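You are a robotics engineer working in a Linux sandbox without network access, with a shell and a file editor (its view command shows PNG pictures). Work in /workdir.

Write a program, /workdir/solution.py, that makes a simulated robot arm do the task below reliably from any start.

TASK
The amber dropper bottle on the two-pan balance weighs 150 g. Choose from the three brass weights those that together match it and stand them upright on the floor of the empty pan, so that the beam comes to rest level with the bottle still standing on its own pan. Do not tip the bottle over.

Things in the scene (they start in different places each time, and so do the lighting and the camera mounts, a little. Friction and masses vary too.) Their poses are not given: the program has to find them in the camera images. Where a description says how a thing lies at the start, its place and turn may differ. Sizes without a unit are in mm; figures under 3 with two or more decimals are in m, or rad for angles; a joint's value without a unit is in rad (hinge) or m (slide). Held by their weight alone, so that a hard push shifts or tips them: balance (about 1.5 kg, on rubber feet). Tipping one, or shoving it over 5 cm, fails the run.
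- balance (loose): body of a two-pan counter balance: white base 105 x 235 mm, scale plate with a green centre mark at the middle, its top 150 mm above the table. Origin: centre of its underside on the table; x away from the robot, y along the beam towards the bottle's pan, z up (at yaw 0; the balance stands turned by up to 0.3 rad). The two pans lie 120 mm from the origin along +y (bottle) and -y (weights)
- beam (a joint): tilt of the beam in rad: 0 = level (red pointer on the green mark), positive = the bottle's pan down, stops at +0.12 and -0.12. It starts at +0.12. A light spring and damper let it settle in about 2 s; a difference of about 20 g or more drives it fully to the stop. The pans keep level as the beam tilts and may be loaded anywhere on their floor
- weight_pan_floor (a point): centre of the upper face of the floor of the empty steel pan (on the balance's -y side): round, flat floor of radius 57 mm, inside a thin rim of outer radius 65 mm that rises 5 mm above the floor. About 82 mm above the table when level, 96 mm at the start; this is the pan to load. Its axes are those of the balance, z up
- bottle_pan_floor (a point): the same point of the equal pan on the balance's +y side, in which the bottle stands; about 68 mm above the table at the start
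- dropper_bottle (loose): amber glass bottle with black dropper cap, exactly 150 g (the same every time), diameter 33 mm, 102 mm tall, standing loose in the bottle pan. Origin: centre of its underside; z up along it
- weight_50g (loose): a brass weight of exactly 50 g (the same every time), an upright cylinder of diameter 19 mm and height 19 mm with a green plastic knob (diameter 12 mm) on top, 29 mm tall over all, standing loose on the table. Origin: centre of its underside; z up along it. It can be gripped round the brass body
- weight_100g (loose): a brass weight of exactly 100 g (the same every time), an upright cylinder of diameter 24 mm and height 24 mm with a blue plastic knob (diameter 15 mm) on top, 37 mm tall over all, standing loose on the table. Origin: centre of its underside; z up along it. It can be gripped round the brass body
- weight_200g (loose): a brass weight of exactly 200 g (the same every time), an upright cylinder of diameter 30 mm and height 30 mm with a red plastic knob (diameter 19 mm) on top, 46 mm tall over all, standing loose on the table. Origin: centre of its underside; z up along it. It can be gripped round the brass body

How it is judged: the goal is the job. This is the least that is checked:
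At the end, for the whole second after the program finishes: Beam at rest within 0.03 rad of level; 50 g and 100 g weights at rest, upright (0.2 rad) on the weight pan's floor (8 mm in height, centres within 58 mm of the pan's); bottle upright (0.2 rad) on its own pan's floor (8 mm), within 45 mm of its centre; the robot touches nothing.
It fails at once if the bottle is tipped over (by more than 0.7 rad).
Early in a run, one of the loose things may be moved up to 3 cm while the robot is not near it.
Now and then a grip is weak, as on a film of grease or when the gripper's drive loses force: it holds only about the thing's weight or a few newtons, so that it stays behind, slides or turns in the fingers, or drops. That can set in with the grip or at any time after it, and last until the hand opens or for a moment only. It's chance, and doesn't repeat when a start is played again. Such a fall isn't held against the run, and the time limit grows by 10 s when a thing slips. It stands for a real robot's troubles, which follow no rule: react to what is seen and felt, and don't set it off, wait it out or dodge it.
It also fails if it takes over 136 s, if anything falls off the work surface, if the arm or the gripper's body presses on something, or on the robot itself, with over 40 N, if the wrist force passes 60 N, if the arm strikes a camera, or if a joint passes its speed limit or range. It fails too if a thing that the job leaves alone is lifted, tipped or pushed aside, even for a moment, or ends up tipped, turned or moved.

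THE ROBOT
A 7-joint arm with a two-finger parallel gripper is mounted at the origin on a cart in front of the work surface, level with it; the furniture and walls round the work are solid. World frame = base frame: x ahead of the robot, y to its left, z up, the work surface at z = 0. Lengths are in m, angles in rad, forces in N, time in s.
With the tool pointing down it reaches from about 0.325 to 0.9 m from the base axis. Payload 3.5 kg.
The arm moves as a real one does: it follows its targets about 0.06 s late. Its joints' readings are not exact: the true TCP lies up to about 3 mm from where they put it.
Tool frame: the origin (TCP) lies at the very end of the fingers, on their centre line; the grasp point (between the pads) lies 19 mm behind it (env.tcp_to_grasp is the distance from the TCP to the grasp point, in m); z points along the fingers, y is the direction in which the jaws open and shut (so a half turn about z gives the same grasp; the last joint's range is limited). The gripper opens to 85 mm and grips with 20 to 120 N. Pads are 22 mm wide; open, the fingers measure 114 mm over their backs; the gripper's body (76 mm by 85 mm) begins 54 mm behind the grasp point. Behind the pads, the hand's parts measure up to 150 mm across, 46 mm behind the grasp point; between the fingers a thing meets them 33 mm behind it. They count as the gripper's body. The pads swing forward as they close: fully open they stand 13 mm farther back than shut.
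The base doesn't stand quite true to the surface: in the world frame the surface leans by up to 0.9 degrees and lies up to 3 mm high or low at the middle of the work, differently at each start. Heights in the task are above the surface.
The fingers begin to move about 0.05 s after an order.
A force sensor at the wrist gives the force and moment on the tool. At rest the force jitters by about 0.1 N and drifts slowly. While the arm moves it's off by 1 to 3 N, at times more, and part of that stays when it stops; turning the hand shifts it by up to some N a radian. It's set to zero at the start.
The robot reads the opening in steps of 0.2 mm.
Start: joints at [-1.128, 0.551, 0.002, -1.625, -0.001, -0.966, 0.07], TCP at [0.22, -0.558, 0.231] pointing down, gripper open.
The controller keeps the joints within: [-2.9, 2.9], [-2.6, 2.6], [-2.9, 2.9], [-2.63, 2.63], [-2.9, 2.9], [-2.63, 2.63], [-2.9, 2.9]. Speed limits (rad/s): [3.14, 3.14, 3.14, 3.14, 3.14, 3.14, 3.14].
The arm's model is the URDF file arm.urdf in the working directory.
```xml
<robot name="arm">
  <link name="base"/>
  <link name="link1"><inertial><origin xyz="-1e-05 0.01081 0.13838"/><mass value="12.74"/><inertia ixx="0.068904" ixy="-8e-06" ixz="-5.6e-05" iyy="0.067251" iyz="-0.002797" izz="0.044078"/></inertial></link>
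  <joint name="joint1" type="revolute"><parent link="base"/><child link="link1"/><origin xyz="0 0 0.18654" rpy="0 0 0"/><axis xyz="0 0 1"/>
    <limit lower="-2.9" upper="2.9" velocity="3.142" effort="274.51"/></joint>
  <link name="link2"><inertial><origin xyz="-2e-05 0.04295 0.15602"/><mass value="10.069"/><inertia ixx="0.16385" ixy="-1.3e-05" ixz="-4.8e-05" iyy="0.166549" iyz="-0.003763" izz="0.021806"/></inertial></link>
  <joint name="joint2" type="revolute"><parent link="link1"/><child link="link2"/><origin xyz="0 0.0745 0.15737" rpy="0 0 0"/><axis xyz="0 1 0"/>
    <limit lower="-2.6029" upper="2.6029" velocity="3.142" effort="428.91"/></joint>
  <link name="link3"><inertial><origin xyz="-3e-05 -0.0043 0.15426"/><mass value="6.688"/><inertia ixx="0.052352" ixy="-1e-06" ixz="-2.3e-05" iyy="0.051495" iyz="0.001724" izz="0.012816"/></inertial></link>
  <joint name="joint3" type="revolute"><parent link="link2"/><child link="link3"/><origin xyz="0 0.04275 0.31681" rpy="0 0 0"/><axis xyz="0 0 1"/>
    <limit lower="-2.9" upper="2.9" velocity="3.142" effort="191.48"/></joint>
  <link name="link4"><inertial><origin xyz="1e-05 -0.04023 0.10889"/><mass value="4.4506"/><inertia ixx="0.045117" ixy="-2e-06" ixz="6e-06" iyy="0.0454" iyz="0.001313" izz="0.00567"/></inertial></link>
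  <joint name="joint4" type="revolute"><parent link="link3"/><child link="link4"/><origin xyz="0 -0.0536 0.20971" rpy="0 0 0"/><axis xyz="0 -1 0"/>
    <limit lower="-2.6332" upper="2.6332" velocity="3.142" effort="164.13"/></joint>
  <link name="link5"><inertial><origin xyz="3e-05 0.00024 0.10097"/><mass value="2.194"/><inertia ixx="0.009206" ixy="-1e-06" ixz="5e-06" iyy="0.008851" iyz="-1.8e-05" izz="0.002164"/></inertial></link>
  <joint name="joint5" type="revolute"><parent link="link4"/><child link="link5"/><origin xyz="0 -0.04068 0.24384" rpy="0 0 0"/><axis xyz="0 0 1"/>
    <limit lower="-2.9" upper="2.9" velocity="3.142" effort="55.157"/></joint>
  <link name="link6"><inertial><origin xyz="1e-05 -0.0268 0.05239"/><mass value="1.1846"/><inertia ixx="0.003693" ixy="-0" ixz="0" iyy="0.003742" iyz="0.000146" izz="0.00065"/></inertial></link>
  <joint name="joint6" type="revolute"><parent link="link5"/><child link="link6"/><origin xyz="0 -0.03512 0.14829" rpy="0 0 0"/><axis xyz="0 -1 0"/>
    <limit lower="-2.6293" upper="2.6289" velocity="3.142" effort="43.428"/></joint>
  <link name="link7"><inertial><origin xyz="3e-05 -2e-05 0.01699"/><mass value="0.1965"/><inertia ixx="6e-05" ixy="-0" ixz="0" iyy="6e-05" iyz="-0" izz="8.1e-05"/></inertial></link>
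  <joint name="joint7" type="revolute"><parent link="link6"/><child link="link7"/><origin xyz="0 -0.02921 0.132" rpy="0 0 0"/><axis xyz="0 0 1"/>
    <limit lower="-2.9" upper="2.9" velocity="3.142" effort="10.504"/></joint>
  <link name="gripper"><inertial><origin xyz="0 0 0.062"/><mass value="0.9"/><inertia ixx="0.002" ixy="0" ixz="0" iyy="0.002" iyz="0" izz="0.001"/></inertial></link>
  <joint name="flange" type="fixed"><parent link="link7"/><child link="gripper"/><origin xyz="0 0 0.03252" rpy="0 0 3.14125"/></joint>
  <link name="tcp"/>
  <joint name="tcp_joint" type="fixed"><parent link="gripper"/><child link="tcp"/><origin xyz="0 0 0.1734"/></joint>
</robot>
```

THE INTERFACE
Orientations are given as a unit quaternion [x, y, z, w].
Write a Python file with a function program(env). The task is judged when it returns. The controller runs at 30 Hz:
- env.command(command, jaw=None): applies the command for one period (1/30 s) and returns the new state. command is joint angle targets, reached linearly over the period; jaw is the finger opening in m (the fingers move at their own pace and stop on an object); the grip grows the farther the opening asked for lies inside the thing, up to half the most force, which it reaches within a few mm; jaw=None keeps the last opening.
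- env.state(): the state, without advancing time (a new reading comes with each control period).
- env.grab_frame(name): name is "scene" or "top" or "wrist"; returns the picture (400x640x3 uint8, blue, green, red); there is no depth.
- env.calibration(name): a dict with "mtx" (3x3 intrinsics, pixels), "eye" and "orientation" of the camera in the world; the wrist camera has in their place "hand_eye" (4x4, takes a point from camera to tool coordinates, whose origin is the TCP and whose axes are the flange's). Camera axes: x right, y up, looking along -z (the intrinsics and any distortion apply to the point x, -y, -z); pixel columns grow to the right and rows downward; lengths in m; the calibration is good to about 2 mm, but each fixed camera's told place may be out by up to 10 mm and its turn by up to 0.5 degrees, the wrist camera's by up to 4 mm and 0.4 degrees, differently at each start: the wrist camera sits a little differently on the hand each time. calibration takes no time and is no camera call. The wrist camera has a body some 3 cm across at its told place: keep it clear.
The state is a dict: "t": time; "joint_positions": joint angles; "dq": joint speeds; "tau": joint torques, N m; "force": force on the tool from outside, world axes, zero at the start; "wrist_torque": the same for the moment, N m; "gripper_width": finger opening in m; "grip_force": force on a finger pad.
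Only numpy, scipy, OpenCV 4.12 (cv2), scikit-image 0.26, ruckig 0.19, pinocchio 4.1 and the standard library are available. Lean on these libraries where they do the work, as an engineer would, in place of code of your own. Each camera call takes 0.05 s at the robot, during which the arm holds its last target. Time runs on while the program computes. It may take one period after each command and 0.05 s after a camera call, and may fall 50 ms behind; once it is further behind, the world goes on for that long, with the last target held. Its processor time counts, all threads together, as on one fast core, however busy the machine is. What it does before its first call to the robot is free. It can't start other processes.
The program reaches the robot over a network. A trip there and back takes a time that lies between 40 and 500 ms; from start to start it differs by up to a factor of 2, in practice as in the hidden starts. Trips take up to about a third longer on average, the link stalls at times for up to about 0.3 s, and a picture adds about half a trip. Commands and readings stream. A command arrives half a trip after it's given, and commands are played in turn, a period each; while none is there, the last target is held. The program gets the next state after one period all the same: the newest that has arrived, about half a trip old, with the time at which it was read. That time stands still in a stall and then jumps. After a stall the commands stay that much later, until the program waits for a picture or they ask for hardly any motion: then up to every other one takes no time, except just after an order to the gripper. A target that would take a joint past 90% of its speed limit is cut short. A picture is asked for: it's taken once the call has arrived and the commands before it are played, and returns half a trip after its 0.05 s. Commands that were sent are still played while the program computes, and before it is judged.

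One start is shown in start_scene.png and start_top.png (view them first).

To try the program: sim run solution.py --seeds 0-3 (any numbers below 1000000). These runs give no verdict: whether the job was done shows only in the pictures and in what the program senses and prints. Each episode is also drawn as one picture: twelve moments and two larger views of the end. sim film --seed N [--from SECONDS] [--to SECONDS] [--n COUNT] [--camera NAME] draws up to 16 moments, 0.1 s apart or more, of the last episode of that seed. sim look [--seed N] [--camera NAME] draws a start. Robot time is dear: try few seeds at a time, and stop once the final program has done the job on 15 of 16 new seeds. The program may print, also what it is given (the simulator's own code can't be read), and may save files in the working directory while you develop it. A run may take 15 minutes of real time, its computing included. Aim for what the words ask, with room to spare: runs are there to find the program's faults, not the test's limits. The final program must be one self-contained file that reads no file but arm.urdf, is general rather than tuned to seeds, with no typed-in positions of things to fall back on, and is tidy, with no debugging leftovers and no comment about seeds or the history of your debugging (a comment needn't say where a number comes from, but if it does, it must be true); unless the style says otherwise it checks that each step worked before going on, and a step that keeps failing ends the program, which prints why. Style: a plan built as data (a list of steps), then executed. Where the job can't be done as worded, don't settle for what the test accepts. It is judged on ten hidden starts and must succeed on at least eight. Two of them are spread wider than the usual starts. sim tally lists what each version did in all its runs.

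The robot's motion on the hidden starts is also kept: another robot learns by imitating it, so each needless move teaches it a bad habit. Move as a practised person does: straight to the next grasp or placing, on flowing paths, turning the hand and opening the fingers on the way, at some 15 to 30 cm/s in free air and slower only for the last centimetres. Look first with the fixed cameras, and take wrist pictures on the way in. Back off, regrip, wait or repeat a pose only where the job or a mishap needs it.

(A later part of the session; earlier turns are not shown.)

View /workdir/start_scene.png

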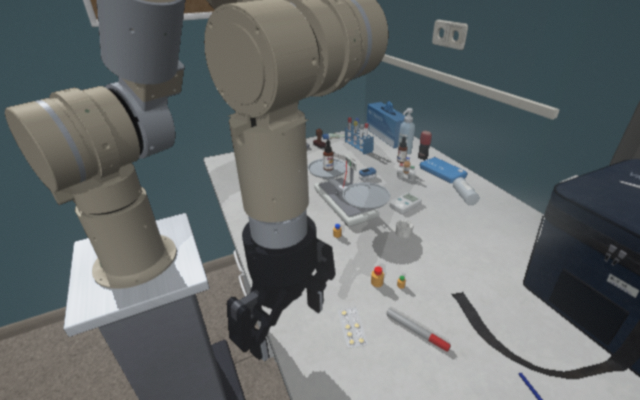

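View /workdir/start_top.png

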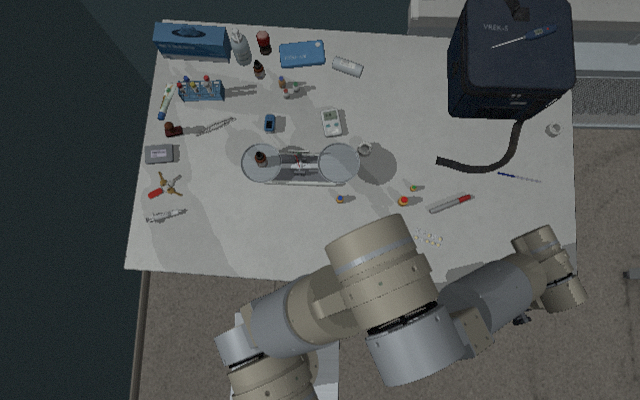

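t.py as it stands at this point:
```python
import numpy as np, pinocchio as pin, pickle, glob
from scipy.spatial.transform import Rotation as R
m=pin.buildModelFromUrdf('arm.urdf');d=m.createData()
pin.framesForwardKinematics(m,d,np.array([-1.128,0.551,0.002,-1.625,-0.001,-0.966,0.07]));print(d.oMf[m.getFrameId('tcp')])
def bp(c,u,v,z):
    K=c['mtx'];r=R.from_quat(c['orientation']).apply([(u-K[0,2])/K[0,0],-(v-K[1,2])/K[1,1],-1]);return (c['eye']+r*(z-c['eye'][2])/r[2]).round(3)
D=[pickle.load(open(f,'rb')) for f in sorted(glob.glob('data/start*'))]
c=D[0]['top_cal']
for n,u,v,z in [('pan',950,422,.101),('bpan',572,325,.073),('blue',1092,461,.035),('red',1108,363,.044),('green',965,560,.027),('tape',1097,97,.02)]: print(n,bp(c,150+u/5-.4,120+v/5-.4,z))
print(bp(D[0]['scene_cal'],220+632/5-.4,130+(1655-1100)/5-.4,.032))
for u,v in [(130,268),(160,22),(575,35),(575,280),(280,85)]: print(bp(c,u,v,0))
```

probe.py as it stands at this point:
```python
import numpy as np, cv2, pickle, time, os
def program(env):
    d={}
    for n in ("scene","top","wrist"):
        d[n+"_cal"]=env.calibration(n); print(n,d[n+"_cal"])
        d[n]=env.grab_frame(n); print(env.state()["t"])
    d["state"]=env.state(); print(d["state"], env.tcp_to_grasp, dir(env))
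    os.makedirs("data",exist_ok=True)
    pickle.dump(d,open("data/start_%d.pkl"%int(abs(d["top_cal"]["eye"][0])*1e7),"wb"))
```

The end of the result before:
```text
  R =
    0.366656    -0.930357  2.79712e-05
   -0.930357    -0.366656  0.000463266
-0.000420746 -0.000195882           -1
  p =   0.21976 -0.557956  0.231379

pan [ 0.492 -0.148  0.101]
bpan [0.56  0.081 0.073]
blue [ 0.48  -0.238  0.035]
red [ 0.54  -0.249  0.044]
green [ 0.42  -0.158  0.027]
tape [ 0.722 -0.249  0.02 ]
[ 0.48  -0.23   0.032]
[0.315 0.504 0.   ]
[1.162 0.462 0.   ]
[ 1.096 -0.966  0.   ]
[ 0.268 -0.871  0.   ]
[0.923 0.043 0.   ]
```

```bash
cd /workdir; cat > core.py <<'E'
import cv2, numpy as np, pinocchio as pin
from scipy.spatial.transform import Rotation
from scipy.ndimage import convolve1d
DT=1/30
class View:
    def __init__(s,image,K,R,eye): s.image,s.K,s.R,s.eye=image,K,R@np.diag([1,-1,-1.]),np.asarray(eye)
    def project(s,p):
        c=(np.asarray(p)-s.eye)@s.R@s.K.T; return c[...,:2]/c[...,2:]
    def at_height(s,px,z):
        r=s.R@np.linalg.solve(s.K,[*px,1]); return s.eye+r*(z-s.eye[2])/r[2]
    def sample(s,img,p):
        uv=s.project(p).astype(np.float32); return cv2.remap(img,uv,None,cv2.INTER_LINEAR,borderMode=cv2.BORDER_REPLICATE)
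def fixed(img,c): return View(img,c['mtx'],Rotation.from_quat(c['orientation']).as_matrix(),c['eye'])
def find_balance(view):
    res=.002
    X,Y=np.mgrid[.2:1.0:res,-.55:.55:res]
    grey=np.log(view.image.mean(2).astype(np.float32)+10)
    k=np.arange(-36,37)*res; off=k[:,None]+1j*k
    ring=np.exp(-.5*((abs(off)-.0645)/.002)**2); ring=ring/ring.sum()*np.exp(2j*np.angle(off))
    def resp(z):
        g=cv2.GaussianBlur(view.sample(grey,np.dstack([X,Y,0*X+z])),(0,0),.8)
        gx,gy=np.gradient(g); e=(gx+1j*gy)**2; e/=abs(e)+.015**2
        return cv2.filter2D(e.real,-1,ring.real)+cv2.filter2D(e.imag,-1,ring.imag)
    a,b=resp(.101),resp(.073)
    best=[]
    for yaw in np.arange(-.6,.6,.01):
        sh=np.round(.238*np.array([-np.sin(yaw),np.cos(yaw)])/res).astype(int)
        s=a+np.roll(b,-sh,(0,1)); i=np.unravel_index(s.argmax(),s.shape); best.append((s[i],X[i],Y[i],yaw,a[i]))
    B=max(best); 
    a2=a.copy(); a2[np.hypot(X-B[1],Y-B[2])<.02]=0; a2[np.hypot(X-B[1]+.238*np.sin(B[3]),Y-B[2]-.238*np.cos(B[3]))<.03]=0
    return B+(a2.max(),)
M=pin.buildModelFromUrdf('arm.urdf');D=M.createData();F=M.getFrameId('tcp')
def fk(q): pin.framesForwardKinematics(M,D,q); return D.oMf[F].copy()
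def rot(yaw,lean): return Rotation.from_euler('ZYX',[yaw,lean,np.pi]).as_matrix()
def ik(p,q):
    R=rot(*p[3:]); q=q.copy()
    for _ in range(60):
        T=fk(q); e=np.r_[p[:3]-T.translation,pin.log3(R@T.rotation.T)]
        if abs(e).max()<1e-5: break
        J=pin.computeFrameJacobian(M,D,q,F,pin.LOCAL_WORLD_ALIGNED); J[:,2]=0
        q+=J.T@np.linalg.solve(J@J.T+1e-5*np.eye(6),e)
    return q
E
cat > t.py <<'E'
from core import *
import pickle,glob,time
c=pickle.load(open(sorted(glob.glob('data/start*'))[0],'rb'))['top_cal']
I=[]
for s in [0]+list(range(7,42)):
    im=cv2.imread(f'looks/top_{s}.png'); v=fixed(im,c); t=time.process_time(); b=find_balance(v); print(s,np.round(b,3),round(time.process_time()-t,2))
E
python3 t.py
cat core.py > probe.py; cat >> probe.py <<'E'
import pickle
def program(env):
    rec=[]
    def grab(n):
        im=env.grab_frame(n); rec.append((n,im,env.calibration(n),env.state())); return im
    c=env.calibration('top'); b=find_balance(fixed(grab('top'),c)); grab('scene')
    q=env.state()['joint_positions']; T=fk(q); cur=np.r_[T.translation,np.arctan2(T.rotation[1,0],T.rotation[0,0]),0]
    for p,jaw in [([.47,-.29,.13,-.6,0],.046),([b[1],b[2]-.02,.19,-.4,0],.024),([b[1]+.022,b[2],.145,0,0],.019)]:
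        p=np.array(p);n=50
        for s in np.linspace(0,1,n):
            q=ik(cur+(p-cur)*(10*s**3-15*s**4+6*s**5),q); st=env.command(q,jaw)
        cur=p; print(st['t'],fk(st['joint_positions']).translation-p[:3]); grab('wrist'); st=env.state(); print(st['t'],fk(st['joint_positions']).translation-p[:3],st['gripper_width'],st['force'])
    grab('top');grab('scene')
    pickle.dump(rec,open('data/p_%d.pkl'%int(c['eye'][0]*1e7),'wb'))
E
sim run probe.py --seeds 0; sim run probe.py --seeds 23;  sim run probe.py --seeds 20
python3 -c "
import cv2,numpy as np,pickle,glob
cv2.imwrite('m.png',np.hstack([np.vstack([r[1] for r in pickle.load(open(f,'rb'))[2:]]) for f in sorted(glob.glob('data/p_*'))]))"
```

View /workdir/m.png

```text
0 [ 1.328  0.494 -0.146 -0.3    0.608  0.361] 0.23
7 [ 1.441  0.628 -0.07  -0.15   0.786  0.481] 0.19
8 [ 1.296  0.548 -0.03   0.3    0.608  0.431] 0.18
9 [ 1.381  0.544 -0.006  0.08   0.694  0.38 ] 0.19
10 [ 1.243  0.562 -0.016 -0.19   0.636  0.347] 0.19
11 [ 1.276  0.478  0.068 -0.31   0.628  0.39 ] 0.13
12 [ 1.129  0.438  0.084 -0.21   0.617  0.341] 0.19
13 [ 1.216  0.65  -0.01  -0.1    0.626  0.344] 0.14
14 [ 1.106  0.556 -0.002  0.24   0.507  0.377] 0.13
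15 [ 1.313  0.516 -0.012 -0.33   0.683  0.398] 0.15
16 [ 1.203  0.448  0.056 -0.14   0.63   0.427] 0.14
17 [ 1.344  0.518 -0.102 -0.07   0.67   0.428] 0.14
18 [ 1.371  0.448  0.034 -0.31   0.729  0.368] 0.14
19 [ 1.211  0.564  0.    -0.31   0.59   0.349] 0.19
20 [ 1.164  0.624 -0.112  0.02   0.629  0.401] 0.19
21 [ 1.332  0.486  0.024 -0.26   0.687  0.347] 0.2
22 [ 1.242  0.572 -0.18   0.07   0.689  0.381] 0.19
23 [ 0.978  0.62   0.064 -0.27   0.36   0.506] 0.15
24 [1.255 0.494 0.046 0.    0.644 0.388] 0.14
25 [ 1.054  0.618 -0.116 -0.12   0.438  0.432] 0.15
26 [1.299 0.478 0.012 0.08  0.671 0.373] 0.15
27 [ 1.257  0.612 -0.08  -0.14   0.635  0.384] 0.14
28 [ 1.286  0.572 -0.04  -0.2    0.628  0.46 ] 0.15
29 [ 0.991  0.406 -0.142 -0.2    0.492  0.396] 0.15
30 [1.106 0.634 0.046 0.03  0.593 0.43 ] 0.16
31 [ 1.185  0.624 -0.118  0.05   0.575  0.444] 0.16
32 [ 1.338  0.554  0.076 -0.08   0.655  0.352] 0.16
33 [ 1.205  0.568  0.006 -0.25   0.639  0.393] 0.16
34 [ 1.32   0.47  -0.104  0.15   0.626  0.343] 0.17
35 [ 1.371  0.512 -0.002  0.26   0.62   0.521] 0.18
36 [ 1.229  0.444 -0.064 -0.11   0.578  0.408] 0.18
37 [1.341 0.472 0.06  0.09  0.667 0.482] 0.19
38 [ 1.348  0.524 -0.134 -0.02   0.593  0.459] 0.2
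39 [ 1.199  0.466  0.01  -0.08   0.638  0.402] 0.21
40 [ 1.287  0.466 -0.006 -0.4    0.558  0.493] 0.14
41 [ 1.232  0.558 -0.046  0.18   0.581  0.408] 0.2
seed 0: ran (11.62 s, 0.12 s of it while the program computed)
  peaks (forces smoothed over 0.04 s; joint_speed as a share of its limit): {'wrist_N': 2.67, 'joint_speed': 0.25}
  printed:
    3.0917 [-0.0490322  -0.05308049  0.02177995]
    3.8667 [ 8.73548454e-05 -1.72449646e-05  3.22359449e-04] 0.046098 [-0.71548953 -0.02443548 -0.24845919]
    5.5333 [-0.00484253 -0.02583492 -0.01203186]
    6.2583 [-0.00042727 -0.00040542 -0.00022461] 0.024034 [-0.83383579 -0.14274868 -0.12611375]
    7.9417 [-0.00505497 -0.00387421  0.0090984 ]
    8.675 [1.14402521e-04 2.11443996e-04 1.72049608e-05] 0.018911999999999998 [-1.27150869 -0.53208319 -0.02549628]
seed 0 drawn, picture: /workdir/pics/film_3_0.png
1 run
seed 23: ran (10.59 s, 0.07 s of it while the program computed)
  peaks (forces smoothed over 0.04 s; joint_speed as a share of its limit): {'wrist_N': 2.16, 'joint_speed': 0.25}
  printed:
    2.6917 [-0.02608255 -0.025377    0.01066785]
    3.2667 [-1.60458661e-04 -5.65487018e-05  2.28432429e-04] 0.046098 [-0.15387742  0.59395689  0.04568927]
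    4.9417 [-0.01496372 -0.03380223 -0.00613226]
    5.5333 [-3.94457679e-04 -5.89697306e-04 -6.42033726e-05] 0.024034 [-0.23696906  0.69371346 -0.35650283]
    7.0583 [-0.00538803 -0.00428798  0.00973467]
    7.975 [-1.20049071e-05  3.21142129e-04  1.15314989e-05] 0.018911999999999998 [-0.783906    0.75554204  0.11434673]
seed 23 drawn, picture: /workdir/pics/film_4_23.png
1 run
seed 20: ran (12.51 s, 0.12 s of it while the program computed)
  peaks (forces smoothed over 0.04 s; joint_speed as a share of its limit): {'wrist_N': 3.32, 'joint_speed': 0.25}
  printed:
    3.2167 [-0.10251603 -0.10853244  0.03998085]
    4.2583 [ 7.19036097e-05 -2.38013532e-05  2.06143072e-04] 0.046098 [-0.17662321 -0.06194491  0.03914056]
    5.925 [-0.03354602 -0.02891571 -0.01409144]
    6.775 [-0.00036567 -0.00035234 -0.00013095] 0.024034 [-0.39383642 -0.22781638 -0.11251312]
    8.4333 [-0.00622399 -0.00520845  0.01167354]
    9.3 [2.25927174e-05 8.62222900e-05 2.60895522e-05] 0.018911999999999998 [-0.27942283 -0.404672   -0.05657995]
seed 20 drawn, picture: /workdir/pics/film_5_20.png
1 run
```

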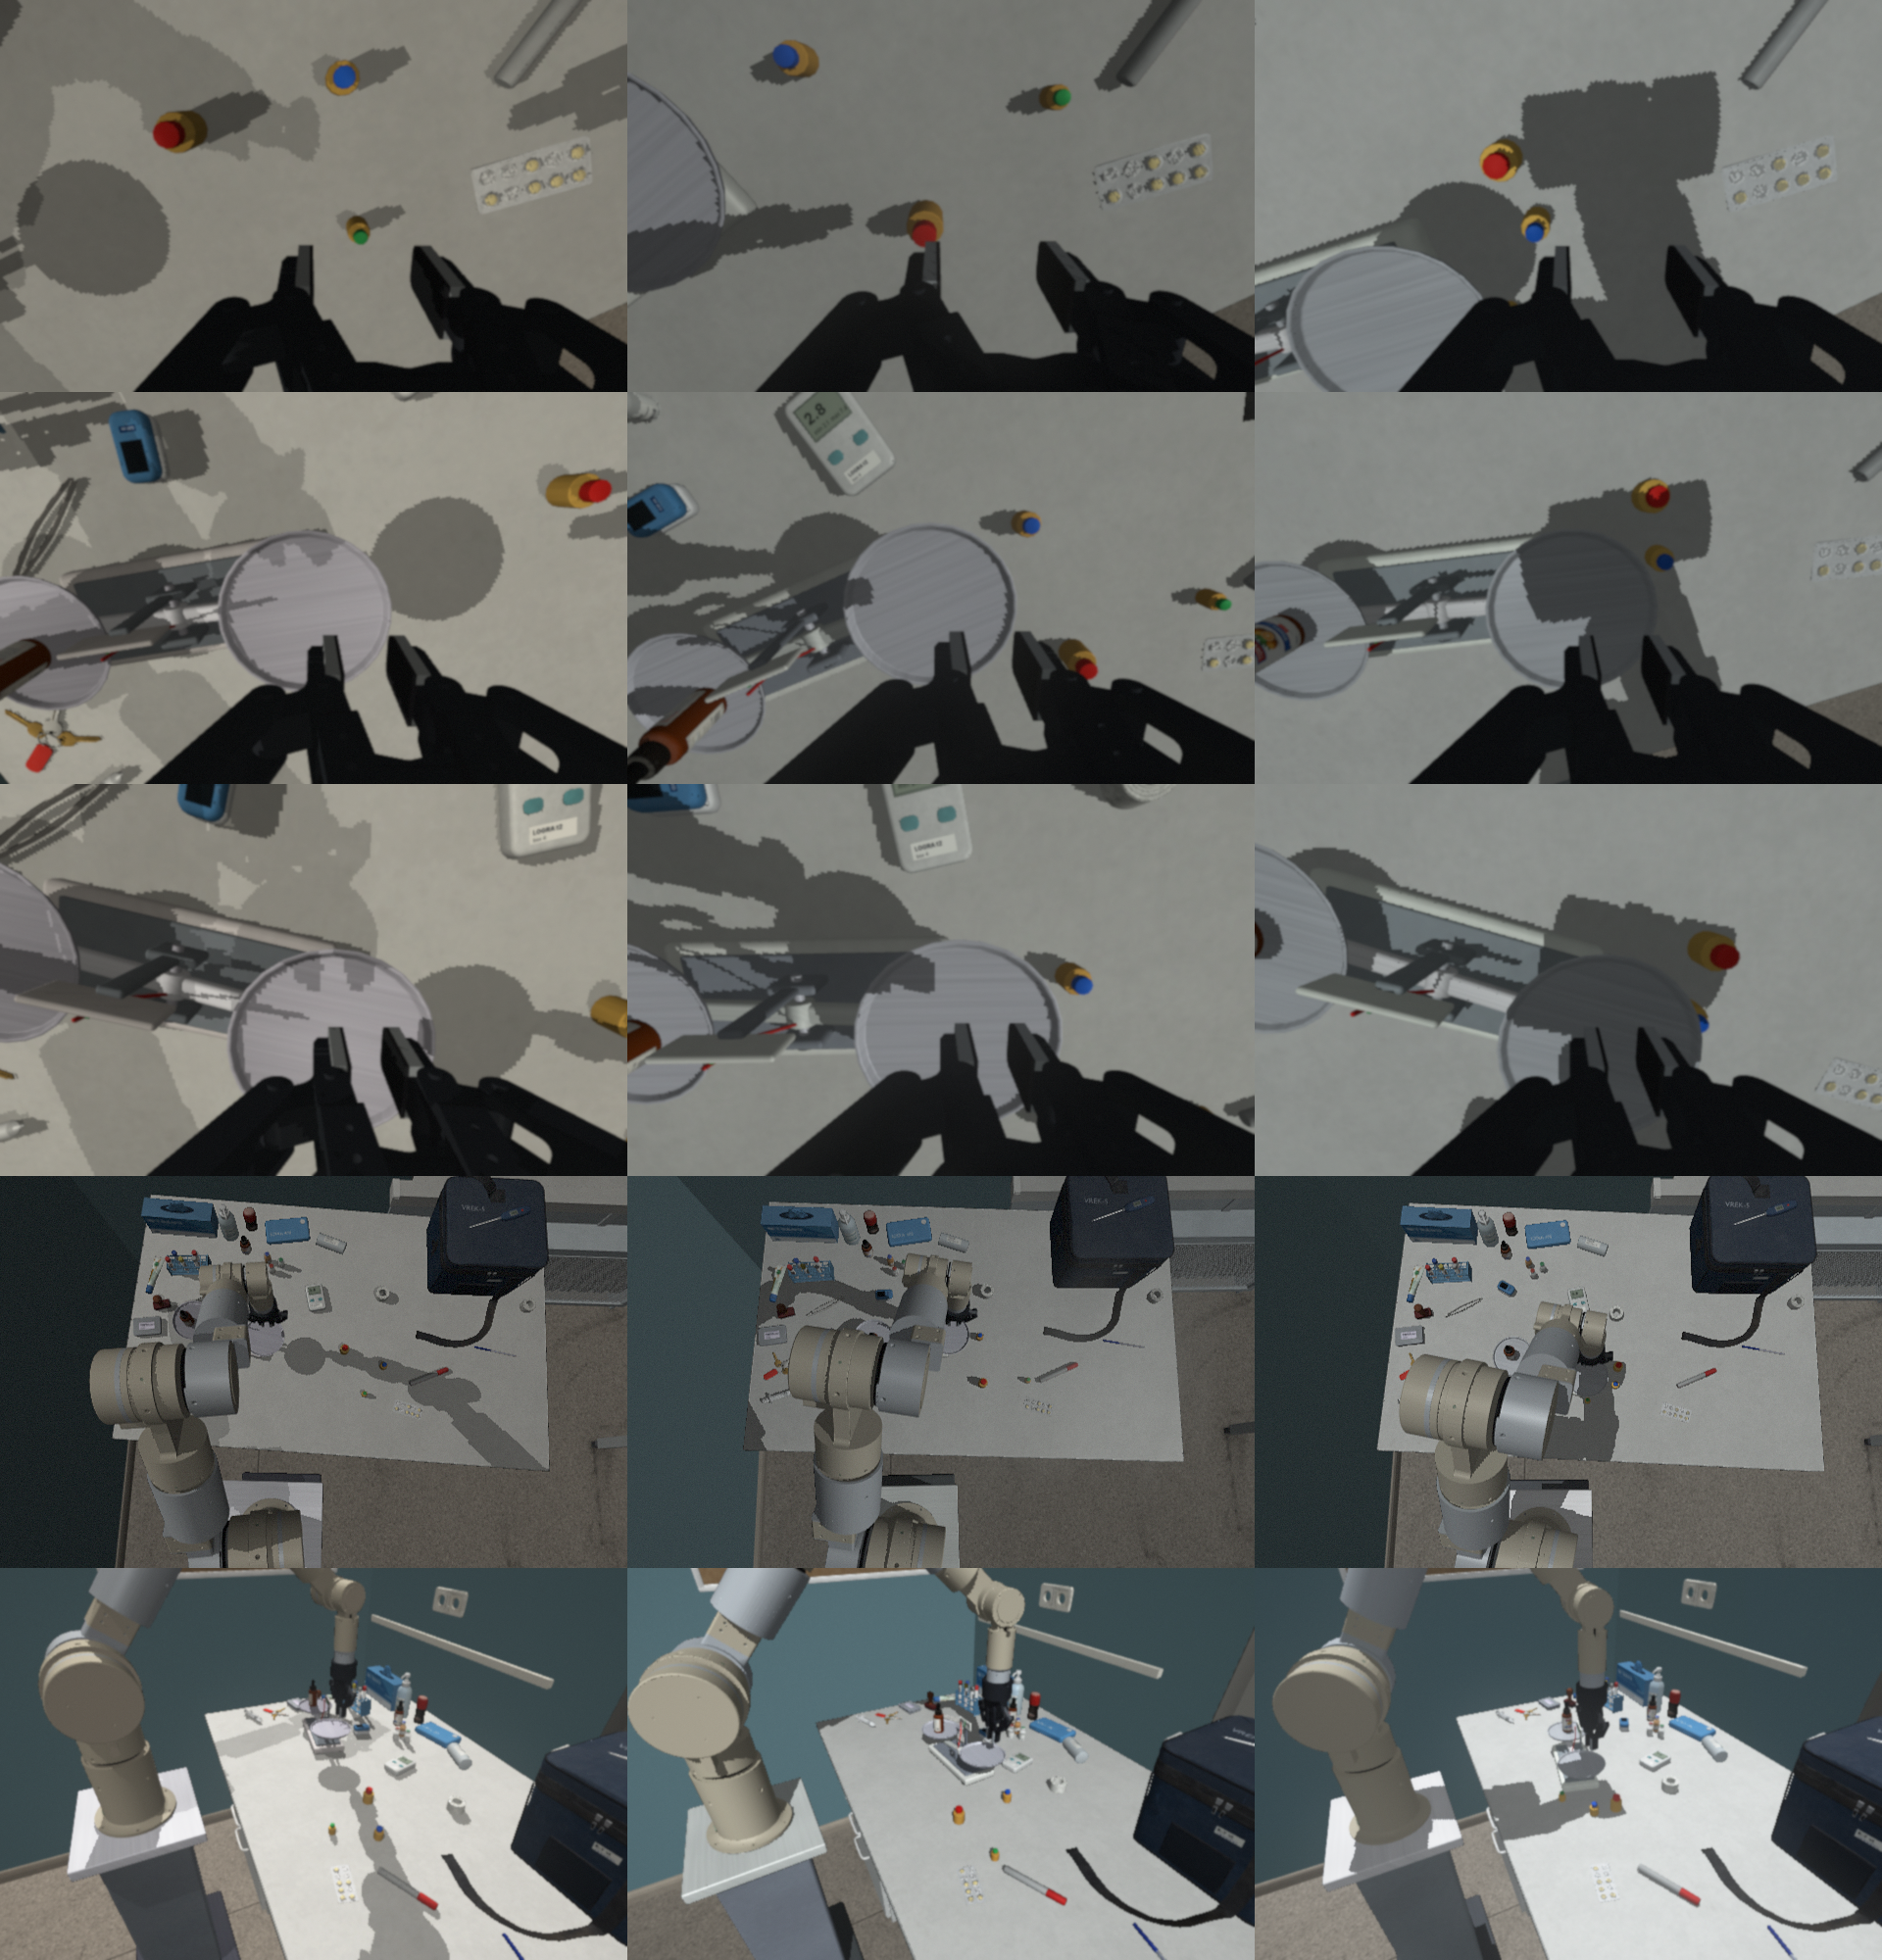

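```bash
cd /workdir; cat > t.py <<'E'
import cv2,numpy as np,pickle,glob
R=[pickle.load(open(f,'rb')) for f in sorted(glob.glob('data/p_*'))]
C=[(0,3,590,100),(0,2,183,135),(0,2,350,78),(0,2,366,235),(1,2,172,60),(1,3,598,212),(2,4,468,172),(2,3,413,170),(2,2,287,230),(2,6,345,245),(2,6,314,233),(0,0,372,222)]
T=[]
for a,b,u,v in C:
    im=R[a][b][1][v-38:v+38,u-38:u+38]; T.append(cv2.resize(im,None,fx=5,fy=5,interpolation=0))
    h=cv2.cvtColor(im,cv2.COLOR_BGR2HSV).reshape(-1,3); s=h[h[:,1]>90]
    print((a,b),np.median(im.reshape(-1,3),0),[(k*10,len(s[s[:,0]//10==k]),np.median(s[s[:,0]//10==k],0).tolist()) for k in range(18) if (s[:,0]//10==k).sum()>5])
cv2.imwrite('z.png',np.vstack([np.hstack(T[i:i+4]) for i in (0,4,8)]+[cv2.resize(R[1][3][1][120:320,180:484],None,fx=5,fy=5,interpolation=2)]))
E
python3 t.py
```

View /workdir/z.png

```text
(0, 3) [112. 125. 143.] [(0, 634, [1.0, 220.0, 143.0]), (10, 362, [19.0, 168.0, 122.0]), (20, 883, [20.0, 169.0, 124.0])]
(0, 2) [102. 110. 113.] [(0, 720, [1.0, 223.0, 106.0]), (10, 478, [19.0, 173.0, 64.5]), (20, 646, [20.0, 174.0, 65.0]), (170, 6, [179.0, 223.5, 47.5])]
(0, 2) [121. 130. 133.] [(10, 257, [19.0, 140.0, 115.0]), (20, 254, [20.0, 169.0, 129.0]), (100, 300, [109.0, 202.0, 137.0]), (110, 91, [111.0, 163.0, 117.0])]
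(0, 2) [123. 132. 135.] [(10, 73, [19.0, 146.0, 83.0]), (20, 264, [20.0, 171.0, 98.5]), (30, 18, [34.5, 145.0, 71.5]), (40, 11, [46.0, 142.0, 79.0]), (50, 14, [55.0, 140.0, 83.5]), (60, 139, [67.0, 173.0, 105.0])]
(1, 2) [110. 115. 114.] [(10, 757, [19.0, 148.0, 107.0]), (20, 6, [20.0, 133.5, 74.5]), (110, 475, [110.0, 181.0, 109.0])]
(1, 3) [126. 131. 130.] [(10, 254, [19.0, 164.0, 57.0]), (20, 128, [20.0, 165.0, 61.0]), (30, 7, [36.0, 138.0, 59.0]), (40, 10, [44.0, 132.5, 52.0]), (60, 122, [68.0, 169.0, 106.0])]
(2, 4) [69. 71. 72.] [(0, 564, [1.0, 220.0, 72.0]), (10, 96, [16.0, 173.0, 72.0]), (20, 911, [21.0, 158.0, 69.0]), (170, 12, [179.0, 219.0, 65.0])]
(2, 3) [66. 68. 66.] [(10, 9, [19.0, 103.0, 62.0]), (20, 340, [21.0, 155.0, 68.0]), (100, 116, [109.0, 219.0, 66.0]), (110, 90, [110.0, 177.0, 63.0])]
(2, 2) [ 97.  97. 100.] [(10, 16, [18.5, 100.0, 102.5]), (20, 481, [21.0, 156.0, 113.0]), (100, 199, [109.0, 209.0, 140.0]), (110, 86, [111.0, 171.0, 120.0])]
(2, 6) [191.5 193.  190. ] [(0, 40, [1.0, 134.0, 118.0]), (10, 76, [19.0, 113.5, 123.0]), (20, 122, [20.0, 113.0, 123.0]), (110, 26, [112.0, 150.5, 166.5])]
(2, 6) [114. 115. 114.] [(10, 25, [19.0, 115.0, 124.0]), (20, 72, [20.0, 116.0, 123.0]), (110, 26, [112.0, 150.5, 166.5])]
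(0, 0) [100. 104. 105.] [(10, 14, [19.0, 122.0, 94.0]), (20, 11, [20.0, 157.0, 97.0]), (100, 6, [109.0, 205.0, 96.5]), (110, 10, [110.0, 187.5, 95.0])]
```

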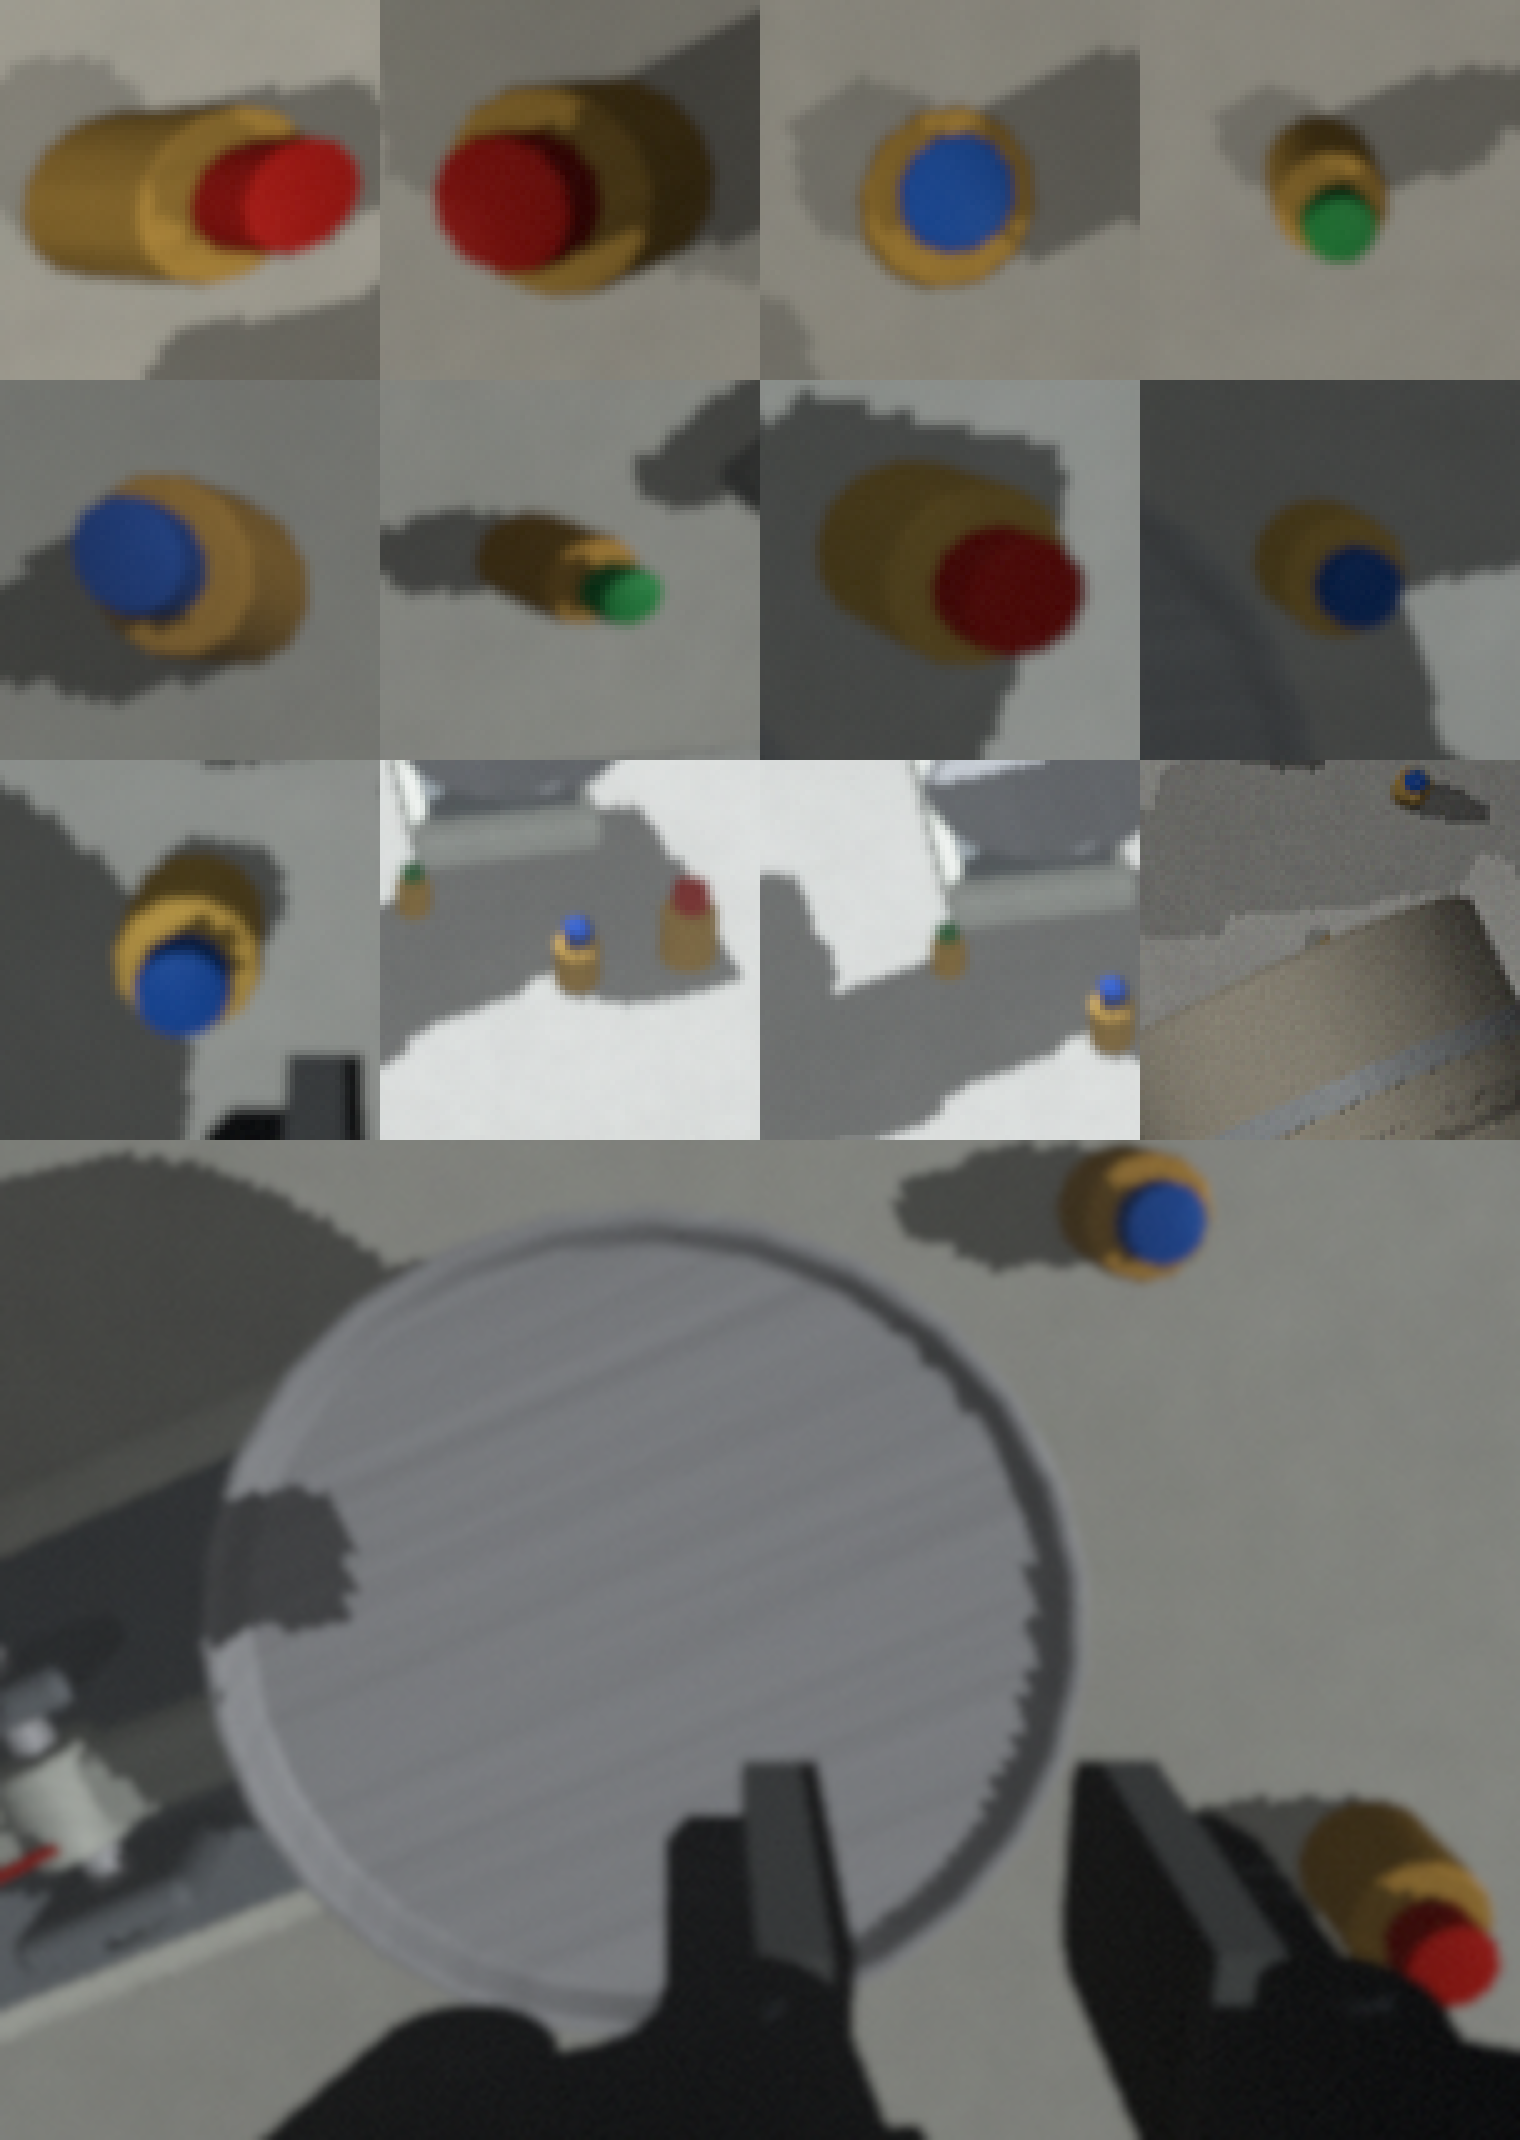

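```bash
cd /workdir; cat > t.py <<'E'
from core import *
import pickle,glob,time
from scipy.optimize import minimize
R=[pickle.load(open(f,'rb')) for f in sorted(glob.glob('data/p_*'))]
def wv(r):
    T=fk(r[3]['joint_positions']).homogeneous@r[2]['hand_eye']; return View(r[1],r[2]['mtx'],T[:3,:3],T[:3,3])
def tri(vs,ps):
    A=0;b=0
    for v,p in zip(vs,ps):
        d=v.at_height(p,0)-v.eye;d/=np.linalg.norm(d);P=np.eye(3)-np.outer(d,d);A=A+P;b=b+P@v.eye
    return np.linalg.solve(A,b)
out=[]
for k,rec in enumerate(R):
    b=find_balance(fixed(rec[0][1],rec[0][2])); vs=[wv(rec[3]),wv(rec[4])]
    a=np.linspace(0,6.283,360)[:,None]; r=np.arange(.045,.075,.00025)[None]
    def pol(v,c): return v.sample(np.log(v.image.astype(np.float32)+10),np.dstack([c[0]+r*np.cos(a),c[1]+r*np.sin(a),0*r*a+c[2]]))
    def prof(v,c):
        g=pol(v,c); d=np.linalg.norm(g[:,4:]-g[:,:-4],axis=2); return (d*d/(d*d+.05**2)).mean(0)
    best=min((minimize(lambda c:-sum(prof(v,c/1e3)[62:80].mean() for v in vs),np.array([b[1]*1e3+dx,b[2]*1e3+dy,101]),method='Nelder-Mead',options=dict(initial_simplex=np.array([b[1]*1e3+dx,b[2]*1e3+dy,101])+3*np.eye(4,3),maxfev=120)) for dx in(-8,0,8) for dy in (-8,0,8)),key=lambda r:r.fun)
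    c=best.x/1e3; print(np.round(b,3),c.round(4))
    out+= [np.hstack([cv2.resize(np.clip((np.exp(pol(v,c))-10)*1.6,0,255).astype(np.uint8).transpose(1,0,2),None,fx=2,fy=3) for v in vs])]
    for v in vs: print(dict(zip((r[0,2:-2:2]*1e3).round(1)[18:46].tolist(),prof(v,c)[::2].round(2)[18:46].tolist())))
    if k==2:
        s=1920/1882; Rb=Rotation.from_euler('z',b[3]); o=np.r_[c[:2],0]+Rb.apply([0,.119,0])
        for n,p,q in [('plateL',(1328,632),(1297,989)),('plateR',(1445,620),(1441,1025)),('baseL',(1312,566),(1304,883))]:
            print(n,Rb.inv().apply(tri(vs,[(p[0]*s-1280,p[1]*s-400),(q[0]*s-1280,q[1]*s-800)])-o).round(3))
cv2.imwrite('z.png',np.vstack(out))
E
python3 t.py
```

View /workdir/z.png

```text
[ 0.978  0.596  0.03  -0.24   0.375  0.603] [0.5908 0.0416 0.1068]
{54.5: 0.33000001311302185, 55.0: 0.38999998569488525, 55.5: 0.41999998688697815, 56.0: 0.4300000071525574, 56.5: 0.44999998807907104, 57.0: 0.5, 57.5: 0.6499999761581421, 58.0: 0.7799999713897705, 58.5: 0.7799999713897705, 59.0: 0.6499999761581421, 59.5: 0.4699999988079071, 60.0: 0.3400000035762787, 60.5: 0.38999998569488525, 61.0: 0.6899999976158142, 61.5: 0.7699999809265137, 62.0: 0.7300000190734863, 62.5: 0.75, 63.0: 0.7900000214576721, 63.5: 0.75, 64.0: 0.7400000095367432, 64.5: 0.7699999809265137, 65.0: 0.7400000095367432, 65.5: 0.6499999761581421, 66.0: 0.5299999713897705, 66.5: 0.41999998688697815, 67.0: 0.3400000035762787, 67.5: 0.3100000023841858, 68.0: 0.28999999165534973}
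{54.5: 0.4300000071525574, 55.0: 0.4699999988079071, 55.5: 0.49000000953674316, 56.0: 0.5199999809265137, 56.5: 0.550000011920929, 57.0: 0.550000011920929, 57.5: 0.6100000143051147, 58.0: 0.7099999785423279, 58.5: 0.7799999713897705, 59.0: 0.75, 59.5: 0.6800000071525574, 60.0: 0.5899999737739563, 60.5: 0.5099999904632568, 61.0: 0.7099999785423279, 61.5: 0.800000011920929, 62.0: 0.8199999928474426, 62.5: 0.7900000214576721, 63.0: 0.7400000095367432, 63.5: 0.6899999976158142, 64.0: 0.7400000095367432, 64.5: 0.7599999904632568, 65.0: 0.699999988079071, 65.5: 0.6000000238418579, 66.0: 0.4699999988079071, 66.5: 0.41999998688697815, 67.0: 0.38999998569488525, 67.5: 0.38999998569488525, 68.0: 0.3799999952316284}
[ 1.192  0.608 -0.15   0.02   0.691  0.416] [ 0.6081 -0.1376  0.1058]
{54.5: 0.2199999988079071, 55.0: 0.30000001192092896, 55.5: 0.3700000047683716, 56.0: 0.4099999964237213, 56.5: 0.4399999976158142, 57.0: 0.47999998927116394, 57.5: 0.5, 58.0: 0.5299999713897705, 58.5: 0.550000011920929, 59.0: 0.5400000214576721, 59.5: 0.49000000953674316, 60.0: 0.4399999976158142, 60.5: 0.41999998688697815, 61.0: 0.5, 61.5: 0.7099999785423279, 62.0: 0.75, 62.5: 0.8199999928474426, 63.0: 0.8399999737739563, 63.5: 0.8299999833106995, 64.0: 0.8199999928474426, 64.5: 0.7599999904632568, 65.0: 0.6000000238418579, 65.5: 0.3499999940395355, 66.0: 0.25999999046325684, 66.5: 0.2199999988079071, 67.0: 0.20000000298023224, 67.5: 0.18000000715255737, 68.0: 0.18000000715255737}
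{54.5: 0.3199999928474426, 55.0: 0.3499999940395355, 55.5: 0.3799999952316284, 56.0: 0.4000000059604645, 56.5: 0.44999998807907104, 57.0: 0.4699999988079071, 57.5: 0.5099999904632568, 58.0: 0.5299999713897705, 58.5: 0.5099999904632568, 59.0: 0.5299999713897705, 59.5: 0.5299999713897705, 60.0: 0.5, 60.5: 0.4399999976158142, 61.0: 0.5199999809265137, 61.5: 0.6600000262260437, 62.0: 0.7099999785423279, 62.5: 0.6800000071525574, 63.0: 0.7099999785423279, 63.5: 0.7099999785423279, 64.0: 0.7300000190734863, 64.5: 0.6800000071525574, 65.0: 0.5600000023841858, 65.5: 0.4000000059604645, 66.0: 0.3700000047683716, 66.5: 0.3100000023841858, 67.0: 0.28999999165534973, 67.5: 0.2800000011920929, 68.0: 0.27000001072883606}
[ 1.318  0.494 -0.146 -0.3    0.603  0.362] [ 0.4859 -0.1432  0.106 ]
{54.5: 0.15000000596046448, 55.0: 0.17000000178813934, 55.5: 0.2199999988079071, 56.0: 0.28999999165534973, 56.5: 0.38999998569488525, 57.0: 0.49000000953674316, 57.5: 0.5600000023841858, 58.0: 0.6200000047683716, 58.5: 0.6399999856948853, 59.0: 0.5899999737739563, 59.5: 0.47999998927116394, 60.0: 0.3700000047683716, 60.5: 0.2800000011920929, 61.0: 0.5199999809265137, 61.5: 0.6800000071525574, 62.0: 0.7400000095367432, 62.5: 0.7699999809265137, 63.0: 0.7699999809265137, 63.5: 0.699999988079071, 64.0: 0.6600000262260437, 64.5: 0.5899999737739563, 65.0: 0.5299999713897705, 65.5: 0.47999998927116394, 66.0: 0.4399999976158142, 66.5: 0.4000000059604645, 67.0: 0.36000001430511475, 67.5: 0.3400000035762787, 68.0: 0.3400000035762787}
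{54.5: 0.3400000035762787, 55.0: 0.3499999940395355, 55.5: 0.3499999940395355, 56.0: 0.3799999952316284, 56.5: 0.41999998688697815, 57.0: 0.44999998807907104, 57.5: 0.47999998927116394, 58.0: 0.5099999904632568, 58.5: 0.550000011920929, 59.0: 0.5699999928474426, 59.5: 0.5099999904632568, 60.0: 0.46000000834465027, 60.5: 0.44999998807907104, 61.0: 0.5699999928474426, 61.5: 0.6700000166893005, 62.0: 0.6899999976158142, 62.5: 0.6600000262260437, 63.0: 0.6600000262260437, 63.5: 0.7400000095367432, 64.0: 0.7699999809265137, 64.5: 0.7200000286102295, 65.0: 0.5899999737739563, 65.5: 0.4399999976158142, 66.0: 0.3700000047683716, 66.5: 0.3700000047683716, 67.0: 0.3799999952316284, 67.5: 0.3799999952316284, 68.0: 0.3700000047683716}
plateL [0.029 0.012 0.175]
plateR [ 0.013 -0.033  0.139]
baseL [0.058 0.047 0.128]
```

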